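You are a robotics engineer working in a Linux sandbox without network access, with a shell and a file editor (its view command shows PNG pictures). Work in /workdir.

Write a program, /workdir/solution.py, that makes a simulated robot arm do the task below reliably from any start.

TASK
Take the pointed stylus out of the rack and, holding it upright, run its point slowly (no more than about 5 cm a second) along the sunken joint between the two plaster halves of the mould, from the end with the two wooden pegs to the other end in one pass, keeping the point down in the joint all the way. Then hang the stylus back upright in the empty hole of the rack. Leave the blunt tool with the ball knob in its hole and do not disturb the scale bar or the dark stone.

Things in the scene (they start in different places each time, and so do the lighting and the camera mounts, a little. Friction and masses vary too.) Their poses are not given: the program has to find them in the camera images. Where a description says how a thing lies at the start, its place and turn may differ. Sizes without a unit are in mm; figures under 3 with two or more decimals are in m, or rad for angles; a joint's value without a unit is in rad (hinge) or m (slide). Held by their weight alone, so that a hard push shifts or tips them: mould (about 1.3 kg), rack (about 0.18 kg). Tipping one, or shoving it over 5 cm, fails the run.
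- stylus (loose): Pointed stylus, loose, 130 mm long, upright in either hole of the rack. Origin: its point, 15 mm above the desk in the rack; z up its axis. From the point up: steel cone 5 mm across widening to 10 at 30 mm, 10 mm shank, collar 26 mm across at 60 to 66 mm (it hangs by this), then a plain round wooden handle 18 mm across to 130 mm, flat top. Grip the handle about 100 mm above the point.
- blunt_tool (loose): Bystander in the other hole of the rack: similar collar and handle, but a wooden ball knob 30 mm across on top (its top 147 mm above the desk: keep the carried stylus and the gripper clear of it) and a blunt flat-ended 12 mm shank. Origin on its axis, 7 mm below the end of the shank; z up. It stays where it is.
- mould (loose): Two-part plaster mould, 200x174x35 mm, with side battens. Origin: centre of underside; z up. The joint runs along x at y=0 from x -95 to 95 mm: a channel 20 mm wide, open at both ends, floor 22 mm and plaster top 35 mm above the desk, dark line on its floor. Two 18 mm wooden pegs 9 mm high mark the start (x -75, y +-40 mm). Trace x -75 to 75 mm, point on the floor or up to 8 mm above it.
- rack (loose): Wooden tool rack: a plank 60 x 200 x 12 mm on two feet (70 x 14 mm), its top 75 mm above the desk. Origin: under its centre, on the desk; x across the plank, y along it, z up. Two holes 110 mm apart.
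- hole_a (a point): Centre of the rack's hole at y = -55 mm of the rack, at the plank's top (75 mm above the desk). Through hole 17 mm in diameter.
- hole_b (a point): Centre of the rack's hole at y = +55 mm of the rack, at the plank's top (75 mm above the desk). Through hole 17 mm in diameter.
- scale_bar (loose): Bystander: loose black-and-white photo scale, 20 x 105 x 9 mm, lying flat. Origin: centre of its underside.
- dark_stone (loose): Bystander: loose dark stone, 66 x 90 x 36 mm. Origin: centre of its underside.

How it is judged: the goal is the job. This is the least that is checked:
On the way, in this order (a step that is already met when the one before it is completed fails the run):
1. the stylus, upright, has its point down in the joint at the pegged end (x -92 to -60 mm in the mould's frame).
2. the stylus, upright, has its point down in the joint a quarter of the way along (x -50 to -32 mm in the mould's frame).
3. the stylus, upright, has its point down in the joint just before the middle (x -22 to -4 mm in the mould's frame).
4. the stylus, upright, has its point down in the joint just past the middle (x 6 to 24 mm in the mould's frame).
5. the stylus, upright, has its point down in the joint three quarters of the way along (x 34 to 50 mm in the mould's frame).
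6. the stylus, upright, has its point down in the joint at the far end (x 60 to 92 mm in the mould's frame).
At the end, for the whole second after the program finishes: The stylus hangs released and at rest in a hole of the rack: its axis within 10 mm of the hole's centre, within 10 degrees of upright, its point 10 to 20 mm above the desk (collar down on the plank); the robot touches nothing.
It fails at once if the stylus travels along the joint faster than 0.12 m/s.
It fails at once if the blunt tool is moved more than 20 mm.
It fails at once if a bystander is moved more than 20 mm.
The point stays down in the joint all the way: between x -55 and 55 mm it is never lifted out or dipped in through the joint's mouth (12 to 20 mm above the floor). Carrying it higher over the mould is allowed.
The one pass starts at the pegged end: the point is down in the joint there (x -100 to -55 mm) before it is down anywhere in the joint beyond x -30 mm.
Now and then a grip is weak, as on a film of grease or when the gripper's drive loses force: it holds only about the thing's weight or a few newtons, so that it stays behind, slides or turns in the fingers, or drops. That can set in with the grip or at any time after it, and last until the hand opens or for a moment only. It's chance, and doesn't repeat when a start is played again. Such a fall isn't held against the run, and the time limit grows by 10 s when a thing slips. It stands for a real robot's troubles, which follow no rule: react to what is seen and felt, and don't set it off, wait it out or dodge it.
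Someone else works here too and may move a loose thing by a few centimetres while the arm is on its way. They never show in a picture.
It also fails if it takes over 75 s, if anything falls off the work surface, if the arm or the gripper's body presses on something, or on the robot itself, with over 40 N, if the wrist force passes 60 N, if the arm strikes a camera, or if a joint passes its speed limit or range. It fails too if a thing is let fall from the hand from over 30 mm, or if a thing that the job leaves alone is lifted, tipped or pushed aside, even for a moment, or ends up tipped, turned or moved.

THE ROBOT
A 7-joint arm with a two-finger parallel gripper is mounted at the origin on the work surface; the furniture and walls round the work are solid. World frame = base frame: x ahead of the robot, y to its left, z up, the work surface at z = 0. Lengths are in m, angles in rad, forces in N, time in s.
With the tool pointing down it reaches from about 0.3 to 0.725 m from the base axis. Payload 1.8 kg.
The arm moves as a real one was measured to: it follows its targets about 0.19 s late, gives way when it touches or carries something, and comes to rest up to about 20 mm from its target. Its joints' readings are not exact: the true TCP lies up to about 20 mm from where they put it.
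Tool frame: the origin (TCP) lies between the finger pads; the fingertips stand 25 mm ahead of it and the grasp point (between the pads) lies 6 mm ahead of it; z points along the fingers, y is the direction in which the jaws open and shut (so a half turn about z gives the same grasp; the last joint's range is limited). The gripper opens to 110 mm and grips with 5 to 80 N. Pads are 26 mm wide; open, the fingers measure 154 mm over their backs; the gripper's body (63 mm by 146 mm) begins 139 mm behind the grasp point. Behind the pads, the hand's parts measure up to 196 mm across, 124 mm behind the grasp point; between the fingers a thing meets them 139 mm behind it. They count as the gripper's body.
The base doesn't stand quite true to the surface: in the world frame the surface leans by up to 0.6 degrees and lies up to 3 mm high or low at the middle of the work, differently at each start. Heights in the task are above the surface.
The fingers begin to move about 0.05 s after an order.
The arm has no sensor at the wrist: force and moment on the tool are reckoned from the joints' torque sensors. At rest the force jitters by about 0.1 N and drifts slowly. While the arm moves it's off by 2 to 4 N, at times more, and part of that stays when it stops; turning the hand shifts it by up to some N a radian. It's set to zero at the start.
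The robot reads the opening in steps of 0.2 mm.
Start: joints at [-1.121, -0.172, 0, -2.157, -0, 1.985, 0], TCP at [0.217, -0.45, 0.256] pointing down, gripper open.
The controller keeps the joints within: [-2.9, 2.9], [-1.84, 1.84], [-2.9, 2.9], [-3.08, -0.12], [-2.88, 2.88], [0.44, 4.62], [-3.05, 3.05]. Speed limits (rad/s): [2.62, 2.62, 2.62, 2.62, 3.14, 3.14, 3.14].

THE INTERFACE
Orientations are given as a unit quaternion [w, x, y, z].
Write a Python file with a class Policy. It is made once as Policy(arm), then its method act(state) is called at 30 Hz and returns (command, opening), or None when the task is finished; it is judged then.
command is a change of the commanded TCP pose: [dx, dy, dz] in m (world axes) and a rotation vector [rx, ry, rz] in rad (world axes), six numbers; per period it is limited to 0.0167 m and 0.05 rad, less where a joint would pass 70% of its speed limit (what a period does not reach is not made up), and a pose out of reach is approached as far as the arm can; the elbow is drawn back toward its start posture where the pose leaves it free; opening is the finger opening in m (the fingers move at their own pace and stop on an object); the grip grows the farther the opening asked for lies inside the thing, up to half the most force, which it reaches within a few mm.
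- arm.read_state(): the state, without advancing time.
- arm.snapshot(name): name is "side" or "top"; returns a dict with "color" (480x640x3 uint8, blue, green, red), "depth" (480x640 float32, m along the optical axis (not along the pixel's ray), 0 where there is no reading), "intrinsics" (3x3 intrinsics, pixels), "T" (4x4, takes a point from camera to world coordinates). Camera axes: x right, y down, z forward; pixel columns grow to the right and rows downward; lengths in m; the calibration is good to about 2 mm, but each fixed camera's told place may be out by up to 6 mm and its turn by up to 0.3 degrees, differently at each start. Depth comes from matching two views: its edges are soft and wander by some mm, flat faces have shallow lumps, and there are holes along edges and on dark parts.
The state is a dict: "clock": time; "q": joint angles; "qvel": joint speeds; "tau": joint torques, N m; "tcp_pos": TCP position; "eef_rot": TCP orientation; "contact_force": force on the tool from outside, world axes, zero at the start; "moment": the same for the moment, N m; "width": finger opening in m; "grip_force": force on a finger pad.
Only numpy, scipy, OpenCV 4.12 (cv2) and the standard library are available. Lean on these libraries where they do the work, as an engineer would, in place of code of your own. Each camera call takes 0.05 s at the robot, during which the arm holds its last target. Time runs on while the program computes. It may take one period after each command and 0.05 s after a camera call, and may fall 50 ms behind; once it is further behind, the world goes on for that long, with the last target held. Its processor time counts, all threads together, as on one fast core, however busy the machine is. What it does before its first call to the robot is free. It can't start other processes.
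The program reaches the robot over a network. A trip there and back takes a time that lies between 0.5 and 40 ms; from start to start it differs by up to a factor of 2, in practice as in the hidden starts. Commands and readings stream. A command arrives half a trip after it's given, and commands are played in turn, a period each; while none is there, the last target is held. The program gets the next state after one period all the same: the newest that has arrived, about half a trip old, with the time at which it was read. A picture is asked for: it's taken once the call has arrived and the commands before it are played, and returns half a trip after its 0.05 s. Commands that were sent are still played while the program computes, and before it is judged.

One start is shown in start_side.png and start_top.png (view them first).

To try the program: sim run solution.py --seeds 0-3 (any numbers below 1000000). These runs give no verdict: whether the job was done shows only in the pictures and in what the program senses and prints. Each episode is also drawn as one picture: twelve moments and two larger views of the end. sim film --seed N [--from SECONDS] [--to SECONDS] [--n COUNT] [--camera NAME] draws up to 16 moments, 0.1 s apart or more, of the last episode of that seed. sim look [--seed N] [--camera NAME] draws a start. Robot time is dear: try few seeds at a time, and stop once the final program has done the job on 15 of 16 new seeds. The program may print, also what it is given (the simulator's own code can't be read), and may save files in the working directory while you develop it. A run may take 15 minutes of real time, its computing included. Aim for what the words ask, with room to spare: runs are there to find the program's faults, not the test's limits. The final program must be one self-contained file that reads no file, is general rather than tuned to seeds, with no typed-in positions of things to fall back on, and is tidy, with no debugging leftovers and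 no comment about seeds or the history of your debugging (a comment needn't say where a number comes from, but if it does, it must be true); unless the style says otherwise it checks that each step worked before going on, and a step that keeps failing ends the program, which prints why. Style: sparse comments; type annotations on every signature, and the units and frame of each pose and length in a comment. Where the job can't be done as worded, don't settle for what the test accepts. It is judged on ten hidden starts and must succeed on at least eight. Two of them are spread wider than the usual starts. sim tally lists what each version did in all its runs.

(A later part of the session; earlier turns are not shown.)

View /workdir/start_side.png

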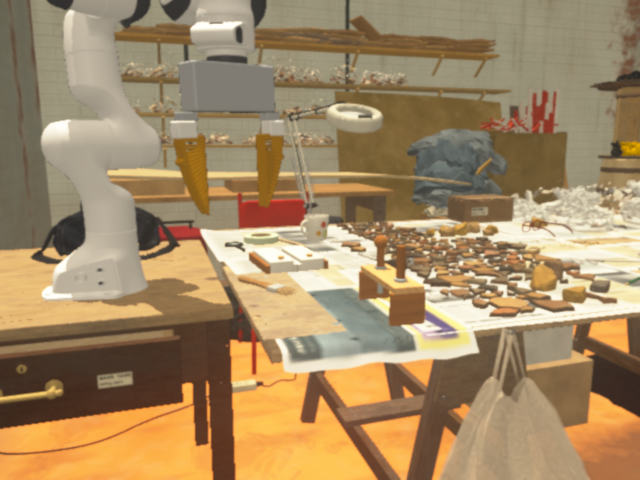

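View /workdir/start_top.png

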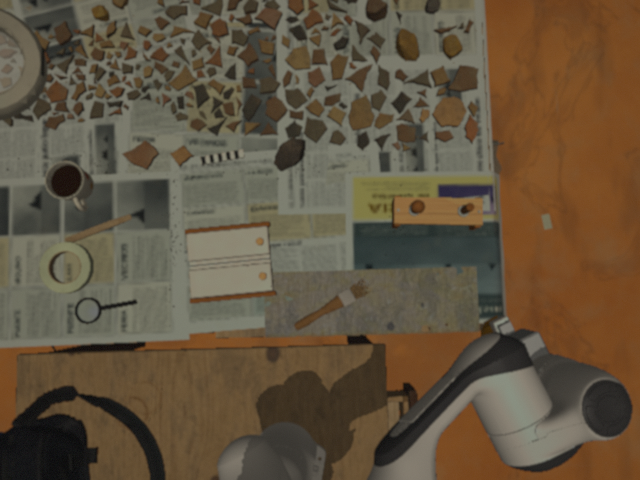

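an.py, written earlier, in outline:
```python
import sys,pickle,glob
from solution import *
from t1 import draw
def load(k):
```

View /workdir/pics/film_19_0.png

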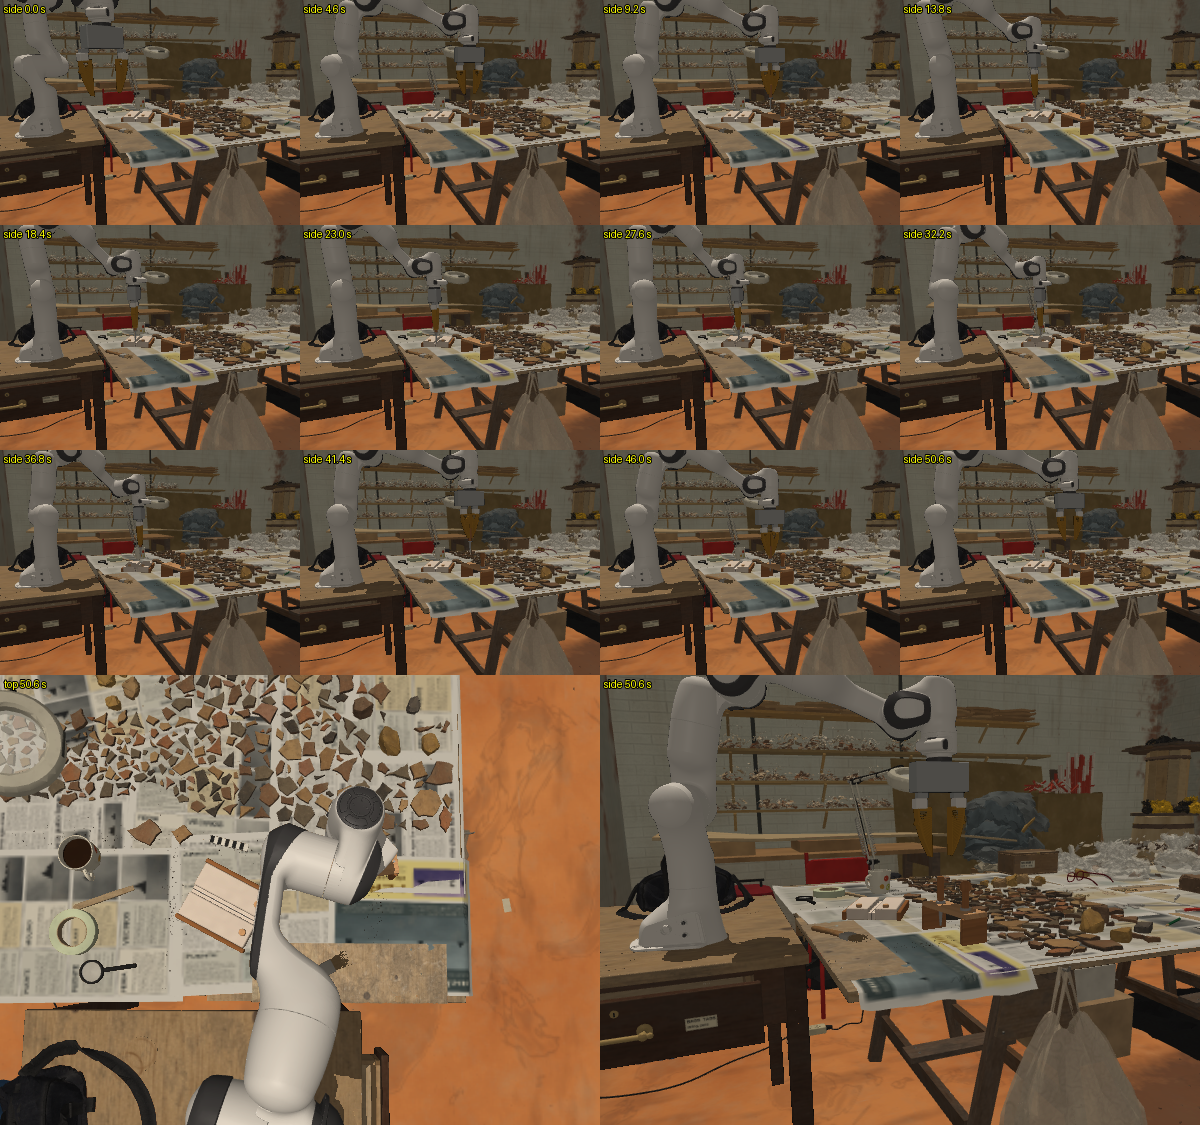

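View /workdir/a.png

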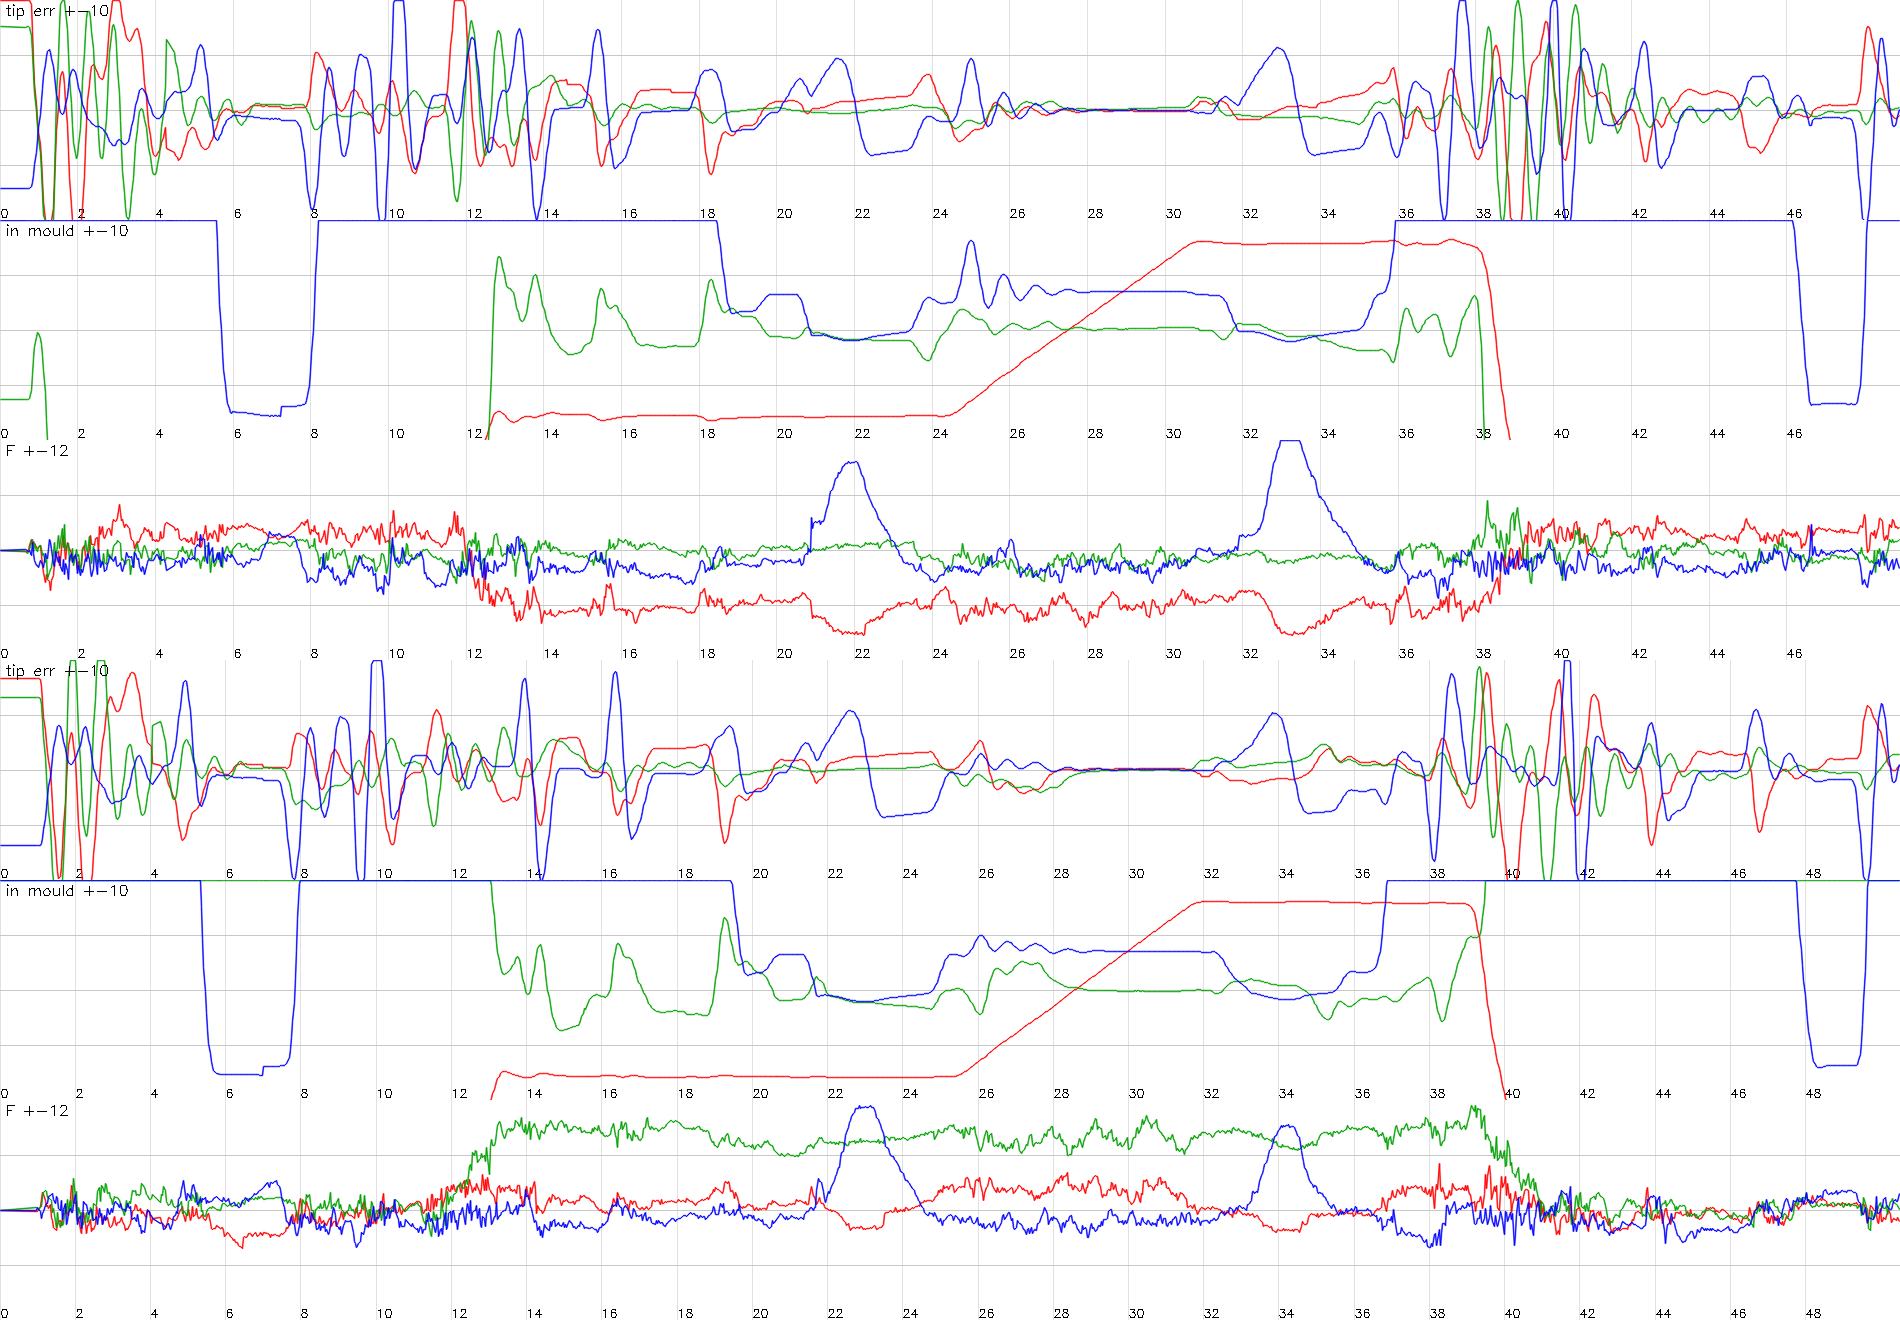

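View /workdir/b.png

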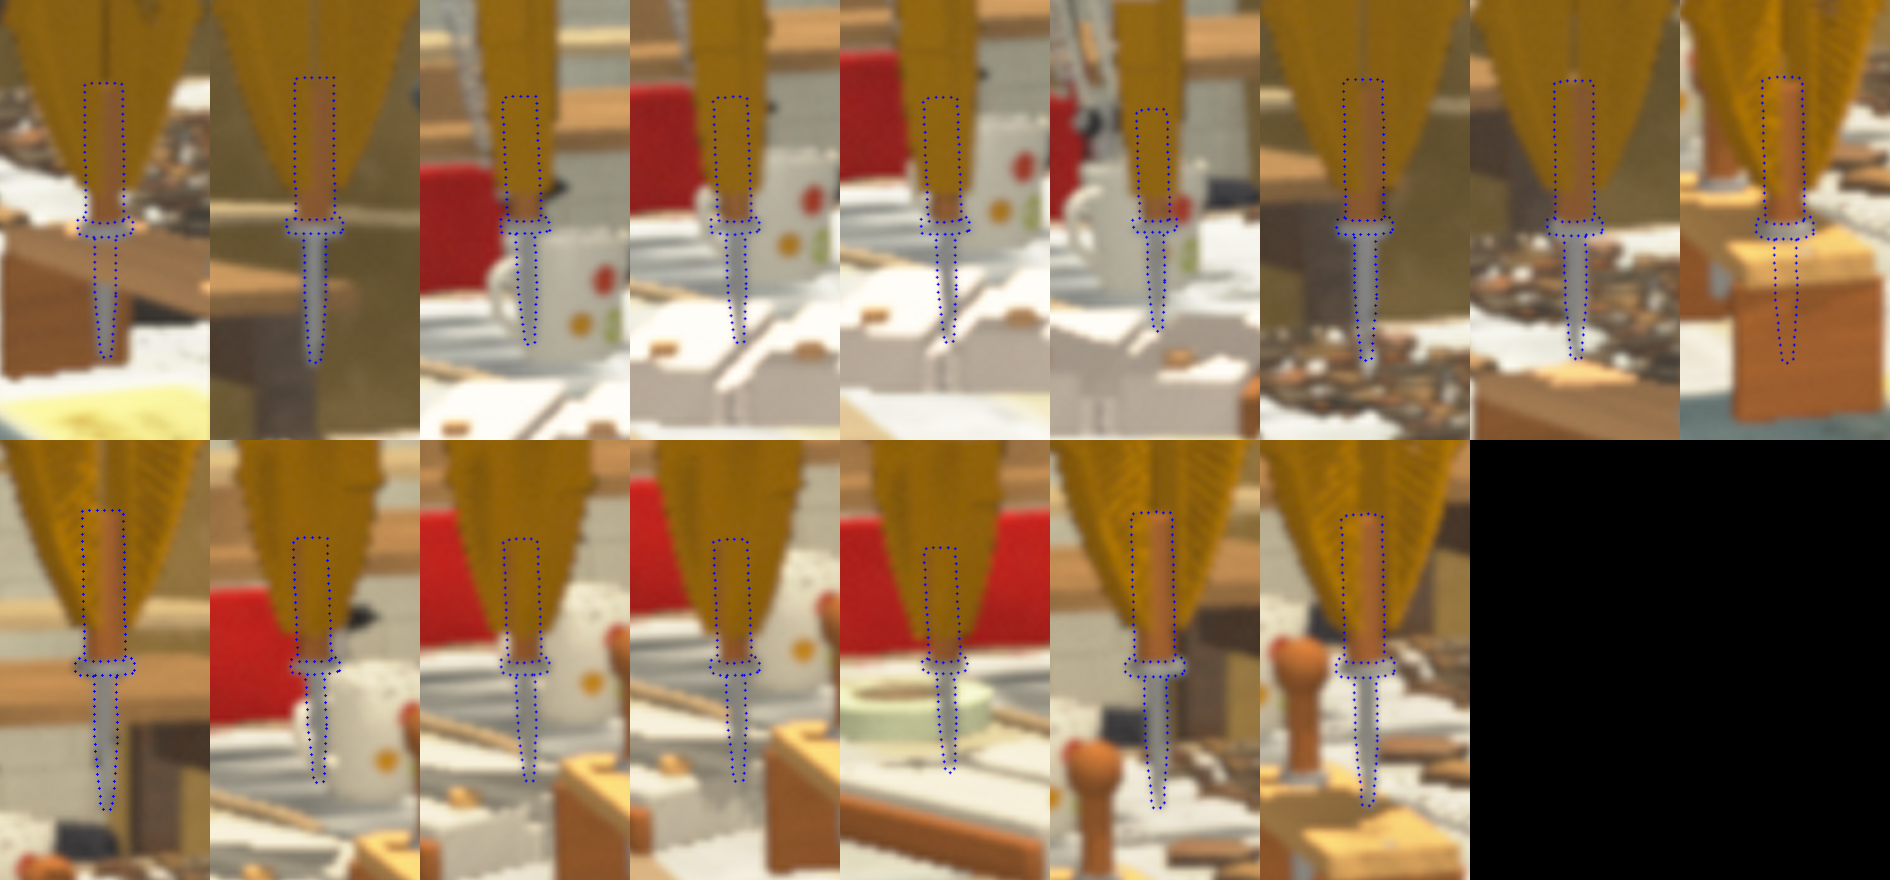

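```bash
cd /workdir; cat > idn.py <<'E'
from an import *
from scipy.optimize import least_squares
def jac(q):
    T=np.eye(4);Z=[];O=[]
    for l,a in zip(LINKS,q): T=T@l@pose(turn=a*UP);Z.append(T[:3,2]);O.append(T[:3,3])
    p=(T@TOOL)[:3,3];Z=np.array(Z);return np.r_[np.cross(Z,p-np.array(O)).T,Z.T]
def targets(log,k):
    q0=np.array([-1.121,-.172,0,-2.157,0,1.985,0]);q=log[0][0]['q'].copy();Q=[]
    for st,p,r in log:
        G=pose(p,Rotation.from_quat(r).as_rotvec())
        J=jac(q);Ji=np.linalg.pinv(J);q=q+k*(np.eye(7)-Ji@J)@(q0-q)
        for _ in range(2): q=q+np.linalg.pinv(jac(q))@difference(G,forward(q))
        Q.append(q)
    return np.array(Q)
if __name__=='__main__':
  for f in sorted(glob.glob('data/l*.pkl')):
    log=pickle.load(open(f,'rb'));t=np.array([l[0]['clock'] for l in log]);q=np.array([l[0]['q'] for l in log]);v=np.array([l[0]['qvel'] for l in log])
    best=None
    for k in(0,.01,.03,.1,.3):
        Q=targets(log,k);e=np.std(np.array([np.interp(t-.22,t,c) for c in Q.T]).T-q,0);print(k,e*1e3)
        if best is None or e.sum()<best[0]: best=(e.sum(),Q)
    Q=best[1];ims=[]
    from scipy.ndimage import gaussian_filter1d as gf
    vs=np.gradient(q,t,axis=0);a=np.gradient(gf(vs,1,axis=0),t,axis=0)
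    for j in range(7):
        m=abs(vs[:,j])>.01;y=np.interp(t-.06,t,Q[:,j])-q[:,j];X=np.c_[np.sign(vs[:,j]),vs[:,j],a[:,j],np.ones(len(t))]
        c=np.linalg.lstsq(X[m],y[m])[0];print(j,c*1e3,np.std((y-X@c)[m])*1e3)
        im=np.full((400,270,3),255,'u1');cv2.line(im,(135,0),(135,400),(200,)*3);cv2.line(im,(0,200),(270,200),(200,)*3)
        for x_,y_ in zip(vs[:,j],y-c[1]*vs[:,j]-c[2]*a[:,j]): cv2.circle(im,(int(135+x_*800),int(200-y_*6000)),1,(0,0,0))
        ims.append(im)
    cv2.imwrite('a.png',np.hstack(ims))
E
python3 idn.py
```

View /workdir/a.png

```text
0 [325.3  70.4 319.1  40.9 176.9  31.6 137.6]
0.01 [317.2  64.  308.2  41.4 160.   33.3 127.2]
0.03 [618.1 303.7 555.5  40.3 317.3  95.  230.9]
0.1 [614.5 316.3 547.   43.2 322.4 101.3 228.1]
0.3 [613.5 318.6 545.2  44.2 324.2 103.4 228.2]
0 [-174.8 1537.5   25.9 -388.2] 293.55581856985424
1 [  5.7 324.9  14.1 -36.5] 63.414510853463796
2 [   3.2 -476.5  -26.8  379.1] 304.6145067805907
3 [ 22.9 269.4  27.9   0.4] 10.932673278709315
4 [  52.8 1934.6 -287.2   24.5] 135.83929241123536
5 [ 28.9 266.4  17.2 -12.8] 16.92816995039218
6 [ 38.5 175.5  12.  -59.6] 121.71052096308681
0 [325.3  71.  319.   42.3 176.9  31.9 138.5]
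0.01 [317.3  64.6 308.2  42.8 160.   33.6 128.1]
0.03 [618.2 303.9 555.4  41.7 317.3  95.1 231.7]
0.1 [614.6 316.4 546.9  44.5 322.4 101.4 228.9]
0.3 [613.5 318.6 545.1  45.5 324.2 103.5 228.9]
0 [-184.8 1601.6   29.4 -388.3] 292.37563715273774
1 [  4.6 336.6  16.6 -36.8] 63.67261662706815
2 [   3.5 -468.7  -27.9  380.6] 304.2416182330104
3 [ 23.1 276.3  29.9   0.5] 11.211126429511951
4 [  44.9 2164.8 -309.2   22.9] 132.9126453978698
5 [ 28.8 274.5  17.6 -12.9] 16.949997112369875
6 [ 37.9 184.4  13.7 -60.1] 122.08381167773271
```

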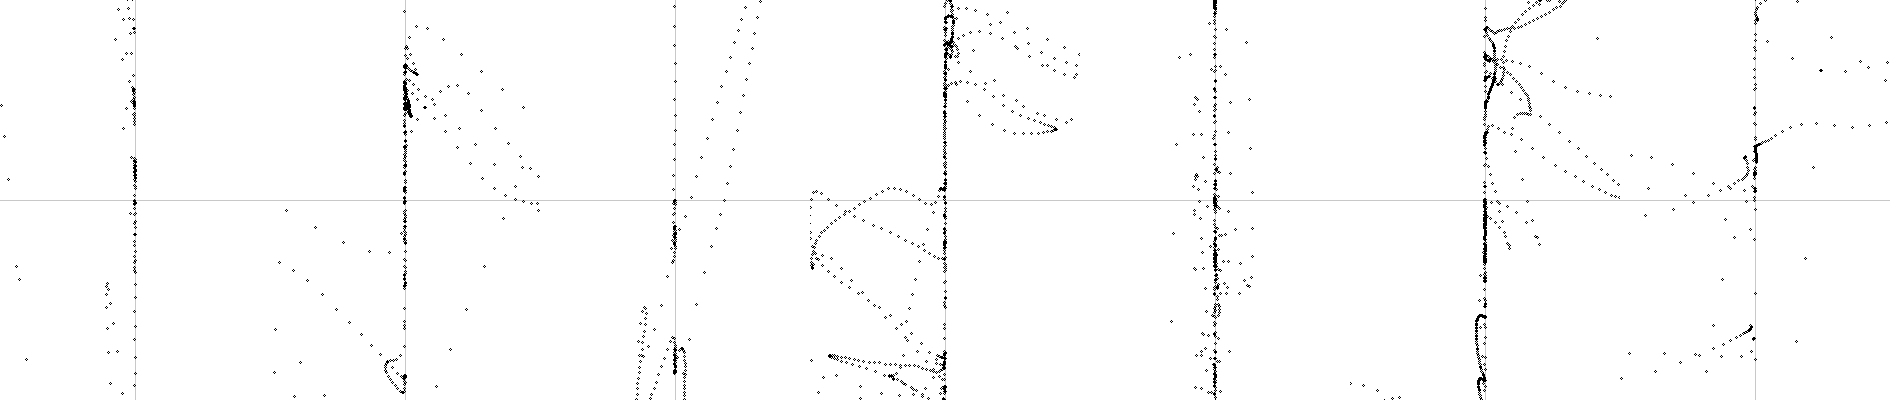

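```bash
cd /workdir; cat > idn2.py <<'E'
from idn import *
from scipy.ndimage import gaussian_filter1d as gf
L=[pickle.load(open(sorted(glob.glob('data/e*.pkl'))[0],'rb'))[0]]+[pickle.load(open(f,'rb')) for f in sorted(glob.glob('data/l*.pkl'))]
for log in L:
  t=np.array([l[0]['clock'] for l in log]);q=np.array([l[0]['q'] for l in log]);tau=np.array([l[0]['tau'] for l in log])
  vs=np.gradient(q,t,axis=0);a=np.gradient(gf(vs,1,axis=0),t,axis=0)
  S=np.zeros_like(q)
  for i in range(1,len(q)): S[i]=np.clip(S[i-1]+(q[i]-q[i-1])/.0004,-1,1)
  for d in(1,2,3,4):
    X=[];Y=[]
    for i in range(8,len(t)-3):
        if t[i+2]-t[i-6]>.29: continue
        J=jac(q[i]);_,p,r=log[i-d];e=difference(pose(p,Rotation.from_quat(r).as_rotvec()),forward(q[i]))
        W=np.array([1,1,1,.4,.4,.4])[:,None]
        X.append(W*np.hstack([J*S[i],J*vs[i],J*a[i],J*tau[i]]));Y.append(W[:,0]*e)
    X=np.vstack(X);Y=np.concatenate(Y);c=np.linalg.lstsq(X,Y)[0]
    print(d,'rms %.2f'%(np.std(Y-X@c)*1e3),*(c.reshape(4,7)*1e3))
E
python3 idn2.py
```

```text
1 rms 3.66 [0.7 5.6 0.2 4.4 5.3 6.3 7.3] [216.7 278.5 225.4 286.1 222.9 242.6 235.3] [15.1 18.8 22.4 19.  10.8 10.4 15. ] [ 2.3  0.4 -0.6 -0.3  6.2  2.5 15.6]
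2 rms 3.38 [0.7 5.8 0.5 4.5 5.7 6.7 8.8] [184.8 247.  193.3 252.9 189.6 208.8 202.6] [11.  14.8 17.4 14.9  6.5  7.1 10.1] [ 2.4  0.3 -0.6 -0.3  6.2  2.5 13.5]
3 rms 3.17 [ 0.8  5.9  0.7  4.6  6.1  7.1 10.2] [152.5 214.9 160.9 219.4 155.9 174.7 169.6] [ 7.5 11.1 13.  11.1  2.8  4.1  5.9] [ 2.5  0.3 -0.7 -0.3  6.2  2.5 11.5]
4 rms 3.01 [ 0.8  6.   0.8  4.7  6.5  7.4 11.5] [119.7 182.5 128.3 185.7 121.9 140.4 136.2] [ 4.5  7.7  9.4  7.6 -0.2  1.5  2.3] [ 2.6  0.3 -0.7 -0.3  6.1  2.4  9.6]
1 rms 3.37 [ 1.6  3.5  1.2  0.6  3.1  6.4 12.8] [203.4 304.9 208.5 302.3 273.8 325.7 227.1] [25.  30.8 21.9 27.4 13.8 24.6 19. ] [ 0.3  0.2 -0.5 -0.1  7.6  1.3  8.9]
2 rms 3.16 [ 1.6  3.7  1.2  0.8  3.3  6.6 13.5] [172.8 276.6 178.3 273.4 245.8 296.9 195.4] [19.3 24.8 16.2 21.6 10.3 19.9 12.7] [ 0.3  0.2 -0.5 -0.1  7.5  1.2  7.5]
3 rms 2.99 [ 1.6  3.9  1.2  1.   3.5  6.9 14.3] [141.5 247.5 147.6 243.7 216.7 267.3 163. ] [14.3 19.2 11.4 16.3  7.4 15.6  7.1] [ 0.3  0.2 -0.5 -0.1  7.3  1.1  6.1]
4 rms 2.86 [ 1.6  4.   1.2  1.2  3.7  7.1 15. ] [109.5 217.6 116.4 213.3 186.5 236.9 130.1] [10.  14.1  7.5 11.6  5.  11.6  2.5] [ 0.3  0.2 -0.5 -0.1  7.2  1.1  4.8]
1 rms 3.41 [0.6 3.5 0.8 0.7 4.4 6.1 4.1] [209.3 311.3 220.3 309.  309.3 332.6 236.8] [24.2 32.5 23.  29.  16.5 25.9 21.7] [ 1.5  0.2 -0.3 -0.2  5.3  1.7 21. ]
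2 rms 3.19 [0.7 3.7 0.9 0.9 4.5 6.3 6.4] [179.4 283.3 189.6 280.4 277.3 304.1 205. ] [18.6 26.4 17.2 23.1 12.7 21.2 15. ] [ 1.4  0.2 -0.4 -0.2  5.4  1.6 17.1]
3 rms 3.02 [0.8 3.9 0.9 1.1 4.6 6.6 8.7] [148.6 254.4 158.4 250.9 244.4 274.7 172.5] [13.7 20.7 12.1 17.7  9.6 16.8  9.2] [ 1.3  0.2 -0.5 -0.2  5.4  1.6 13.6]
4 rms 2.89 [ 0.9  4.   1.   1.2  4.7  6.8 10.7] [117.2 224.7 126.7 220.7 210.8 244.5 139.4] [ 9.5 15.4  8.  12.8  7.  12.8  4.1] [ 1.2  0.2 -0.5 -0.1  5.5  1.5 10.3]
```

```bash
cd /workdir; cat > idn3.py <<'E'
from idn import *
from scipy.optimize import nnls
L=[pickle.load(open(sorted(glob.glob('data/e*.pkl'))[0],'rb'))[0]]+[pickle.load(open(f,'rb')) for f in sorted(glob.glob('data/l*.pkl'))]
for log in L:
  t=np.array([l[0]['clock'] for l in log]);q=np.array([l[0]['q'] for l in log]);tau=np.array([l[0]['tau'] for l in log])
  vs=np.gradient(q,t,axis=0)
  G=[pose(p,Rotation.from_quat(r).as_rotvec()) for _,p,r in log]
  S=np.zeros_like(q)
  for i in range(1,len(q)): S[i]=np.clip(S[i-1]+(q[i]-q[i-1])/.0004,-1,1)
  for vmax in(.2,.5,3):
    X=[];Y=[];ks=(2,4,6,8,10,13,16)
    for i in range(16,len(t)-3):
        if t[i+2]-t[i-4]>.23 or abs(vs[i]).max()>vmax or abs(vs[i]).max()<.02: continue
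        J=jac(q[i]);e=difference(G[i-7],forward(q[i]))
        W=np.array([1,1,1,.4,.4,.4])[:,None]
        X.append(W*np.hstack([J*S[i],J,np.array([difference(G[i-7],G[i-k]) for k in (3,11)]).T]));Y.append(W[:,0]*e)
    X=np.vstack(X);Y=np.concatenate(Y);c=np.linalg.lstsq(X,Y)[0]
    print(vmax,len(Y)//6,'rms %.2f'%(np.std(Y-X@c)*1e3),c[:7]*1e3,c[7:14]*1e3,c[14:]*100,'lag ticks %.1f'%(7-4*c[14]+4*c[15]))
log=L[1]
for i in range(330,460,3):
    st,p,r=log[i];print('%.3f'%st['clock'],p*1e3,st['tcp_pos']*1e3)
E
python3 idn3.py
```

```text
0.2 386 rms 2.49 [ 3.4 13.   1.2 11.1 14.  12.1 19. ] [-7.2 -9.1  5.7 -2.1  4.4 -4.  -4.2] [15.1 55.2] lag ticks 8.6
0.5 546 rms 2.79 [ 2.  12.4  0.8 10.4 13.  11.1 18.1] [-12.2 -10.2  12.2  -2.7   4.5  -3.4  -3.4] [17.4 44.5] lag ticks 8.1
3 832 rms 3.40 [ 1.4 10.3  0.6  9.5 10.   9.7 18.9] [ -6.5 -10.6   6.2  -4.5   4.4  -1.2  -3.3] [26.  48.6] lag ticks 7.9
0.2 299 rms 2.82 [-0.3  5.2 -1.1  3.3  7.5  8.6 16.7] [ 5.5 -9.2 -6.8 -3.   3.9  2.4 -1.8] [ 9.7 49.6] lag ticks 8.6
0.5 609 rms 3.19 [-1.8  6.6 -2.4  3.6  7.2  8.3 13.8] [  3.4 -12.7  -5.3  -7.    5.4   3.5  -2.2] [15.7 55.5] lag ticks 8.6
3 854 rms 3.33 [-0.3  7.9 -1.4  6.   6.4  8.1 15.2] [  7.4 -11.3  -9.8  -4.9   4.    1.7  -2.8] [17.7 45.2] lag ticks 8.1
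0.2 297 rms 2.80 [-0.1  5.2 -1.1  3.3  7.4  8.7 17. ] [ 6.2 -9.4 -7.6 -3.2  3.8  2.6 -2. ] [ 7.8 54.5] lag ticks 8.9
0.5 607 rms 3.19 [-1.7  6.5 -2.4  3.5  7.2  8.2 14. ] [  3.7 -12.7  -5.5  -7.    5.4   3.5  -2.2] [15.1 60.6] lag ticks 8.8
3 851 rms 3.33 [-0.2  7.9 -1.4  6.   6.4  8.1 15.2] [  7.6 -11.3  -9.9  -5.    4.    1.7  -2.9] [16.4 50. ] lag ticks 8.3
12.217 [ 300. -500.  250.] [ 298.5 -515.1  249.6]
12.317 [ 300. -500.  250.] [ 300.5 -508.2  247.5]
12.417 [ 300. -500.  250.] [ 300.9 -504.6  246.5]
12.517 [ 300. -500.  250.] [ 300.1 -503.6  246.3]
12.617 [ 300. -500.  250.] [ 299.  -503.9  246.3]
12.717 [ 300. -500.  250.] [ 298.2 -504.4  246.3]
12.817 [ 300. -500.  250.] [ 297.9 -504.6  246.2]
12.917 [ 300. -500.  250.] [ 297.9 -504.6  246.2]
13.017 [ 300.2 -499.8  250. ] [ 298.1 -504.5  246.2]
13.367 [ 303.2 -497.5  249.6] [ 298.3 -504.4  246.1]
13.467 [ 309.4 -492.5  248.9] [ 298.4 -504.3  246.1]
13.567 [ 318.5 -485.2  247.8] [ 299.7 -503.5  245.9]
13.667 [ 330.1 -475.9  246.4] [ 303.7 -500.7  245.3]
13.767 [ 343.9 -464.9  244.7] [ 310.9 -495.4  244.4]
13.867 [ 359.3 -452.5  242.9] [ 321.4 -487.5  243.2]
13.967 [ 376.2 -439.1  240.9] [ 334.9 -477.2  241.7]
14.067 [ 394.  -424.8  238.7] [ 350.8 -464.8  240. ]
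14.167 [ 412.5 -410.   236.5] [ 368.2 -450.9  238.2]
14.267 [ 431.2 -395.   234.3] [ 386.1 -435.6  236.6]
14.367 [ 449.9 -380.1  232. ] [ 404.1 -419.2  235.5]
14.467 [ 468.  -365.6  229.8] [ 421.8 -402.2  235. ]
14.567 [ 485.2 -351.9  227.8] [ 439.2 -385.1  234.2]
14.667 [ 501.2 -339.1  225.9] [ 455.6 -368.   231.7]
14.767 [ 515.5 -327.6  224.1] [ 471.1 -351.5  228.4]
14.867 [ 527.9 -317.7  222.7] [ 486.2 -336.7  225.4]
14.967 [ 537.9 -309.7  221.5] [ 500.7 -324.2  223.2]
15.067 [ 545.1 -303.9  220.6] [ 514.  -314.   221.4]
15.167 [ 549.2 -300.7  220.1] [ 525.7 -305.5  219.8]
15.267 [ 550. -300.  220.] [ 535.2 -298.9  218.4]
15.367 [ 550. -300.  220.] [ 542.  -294.5  217.2]
15.467 [ 550. -300.  220.] [ 545.6 -292.6  216.5]
15.567 [ 550. -300.  220.] [ 546.5 -293.3  216.3]
15.667 [ 550. -300.  220.] [ 546.  -295.   216.5]
15.767 [ 550. -300.  220.] [ 545.6 -296.5  216.8]
15.867 [ 550. -300.  220.] [ 545.4 -297.1  216.9]
15.967 [ 550. -300.  220.] [ 545.4 -297.2  216.9]
16.067 [ 550.1 -299.7  220. ] [ 545.4 -297.1  216.8]
16.408 [ 551.6 -295.5  220. ] [ 545.4 -297.2  216.8]
16.508 [ 554.6 -287.   220. ] [ 545.4 -297.2  216.7]
16.608 [ 558.8 -274.8  220. ] [ 546.2 -295.7  216.7]
16.708 [ 564.2 -259.6  220. ] [ 548.8 -290.9  216.7]
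16.808 [ 570.3 -242.1  220. ] [ 553.5 -281.9  216.7]
16.908 [ 576.9 -223.1  220. ] [ 559.9 -268.9  216.7]
17.008 [ 583.8 -203.3  220. ] [ 567.4 -252.8  216.8]
```

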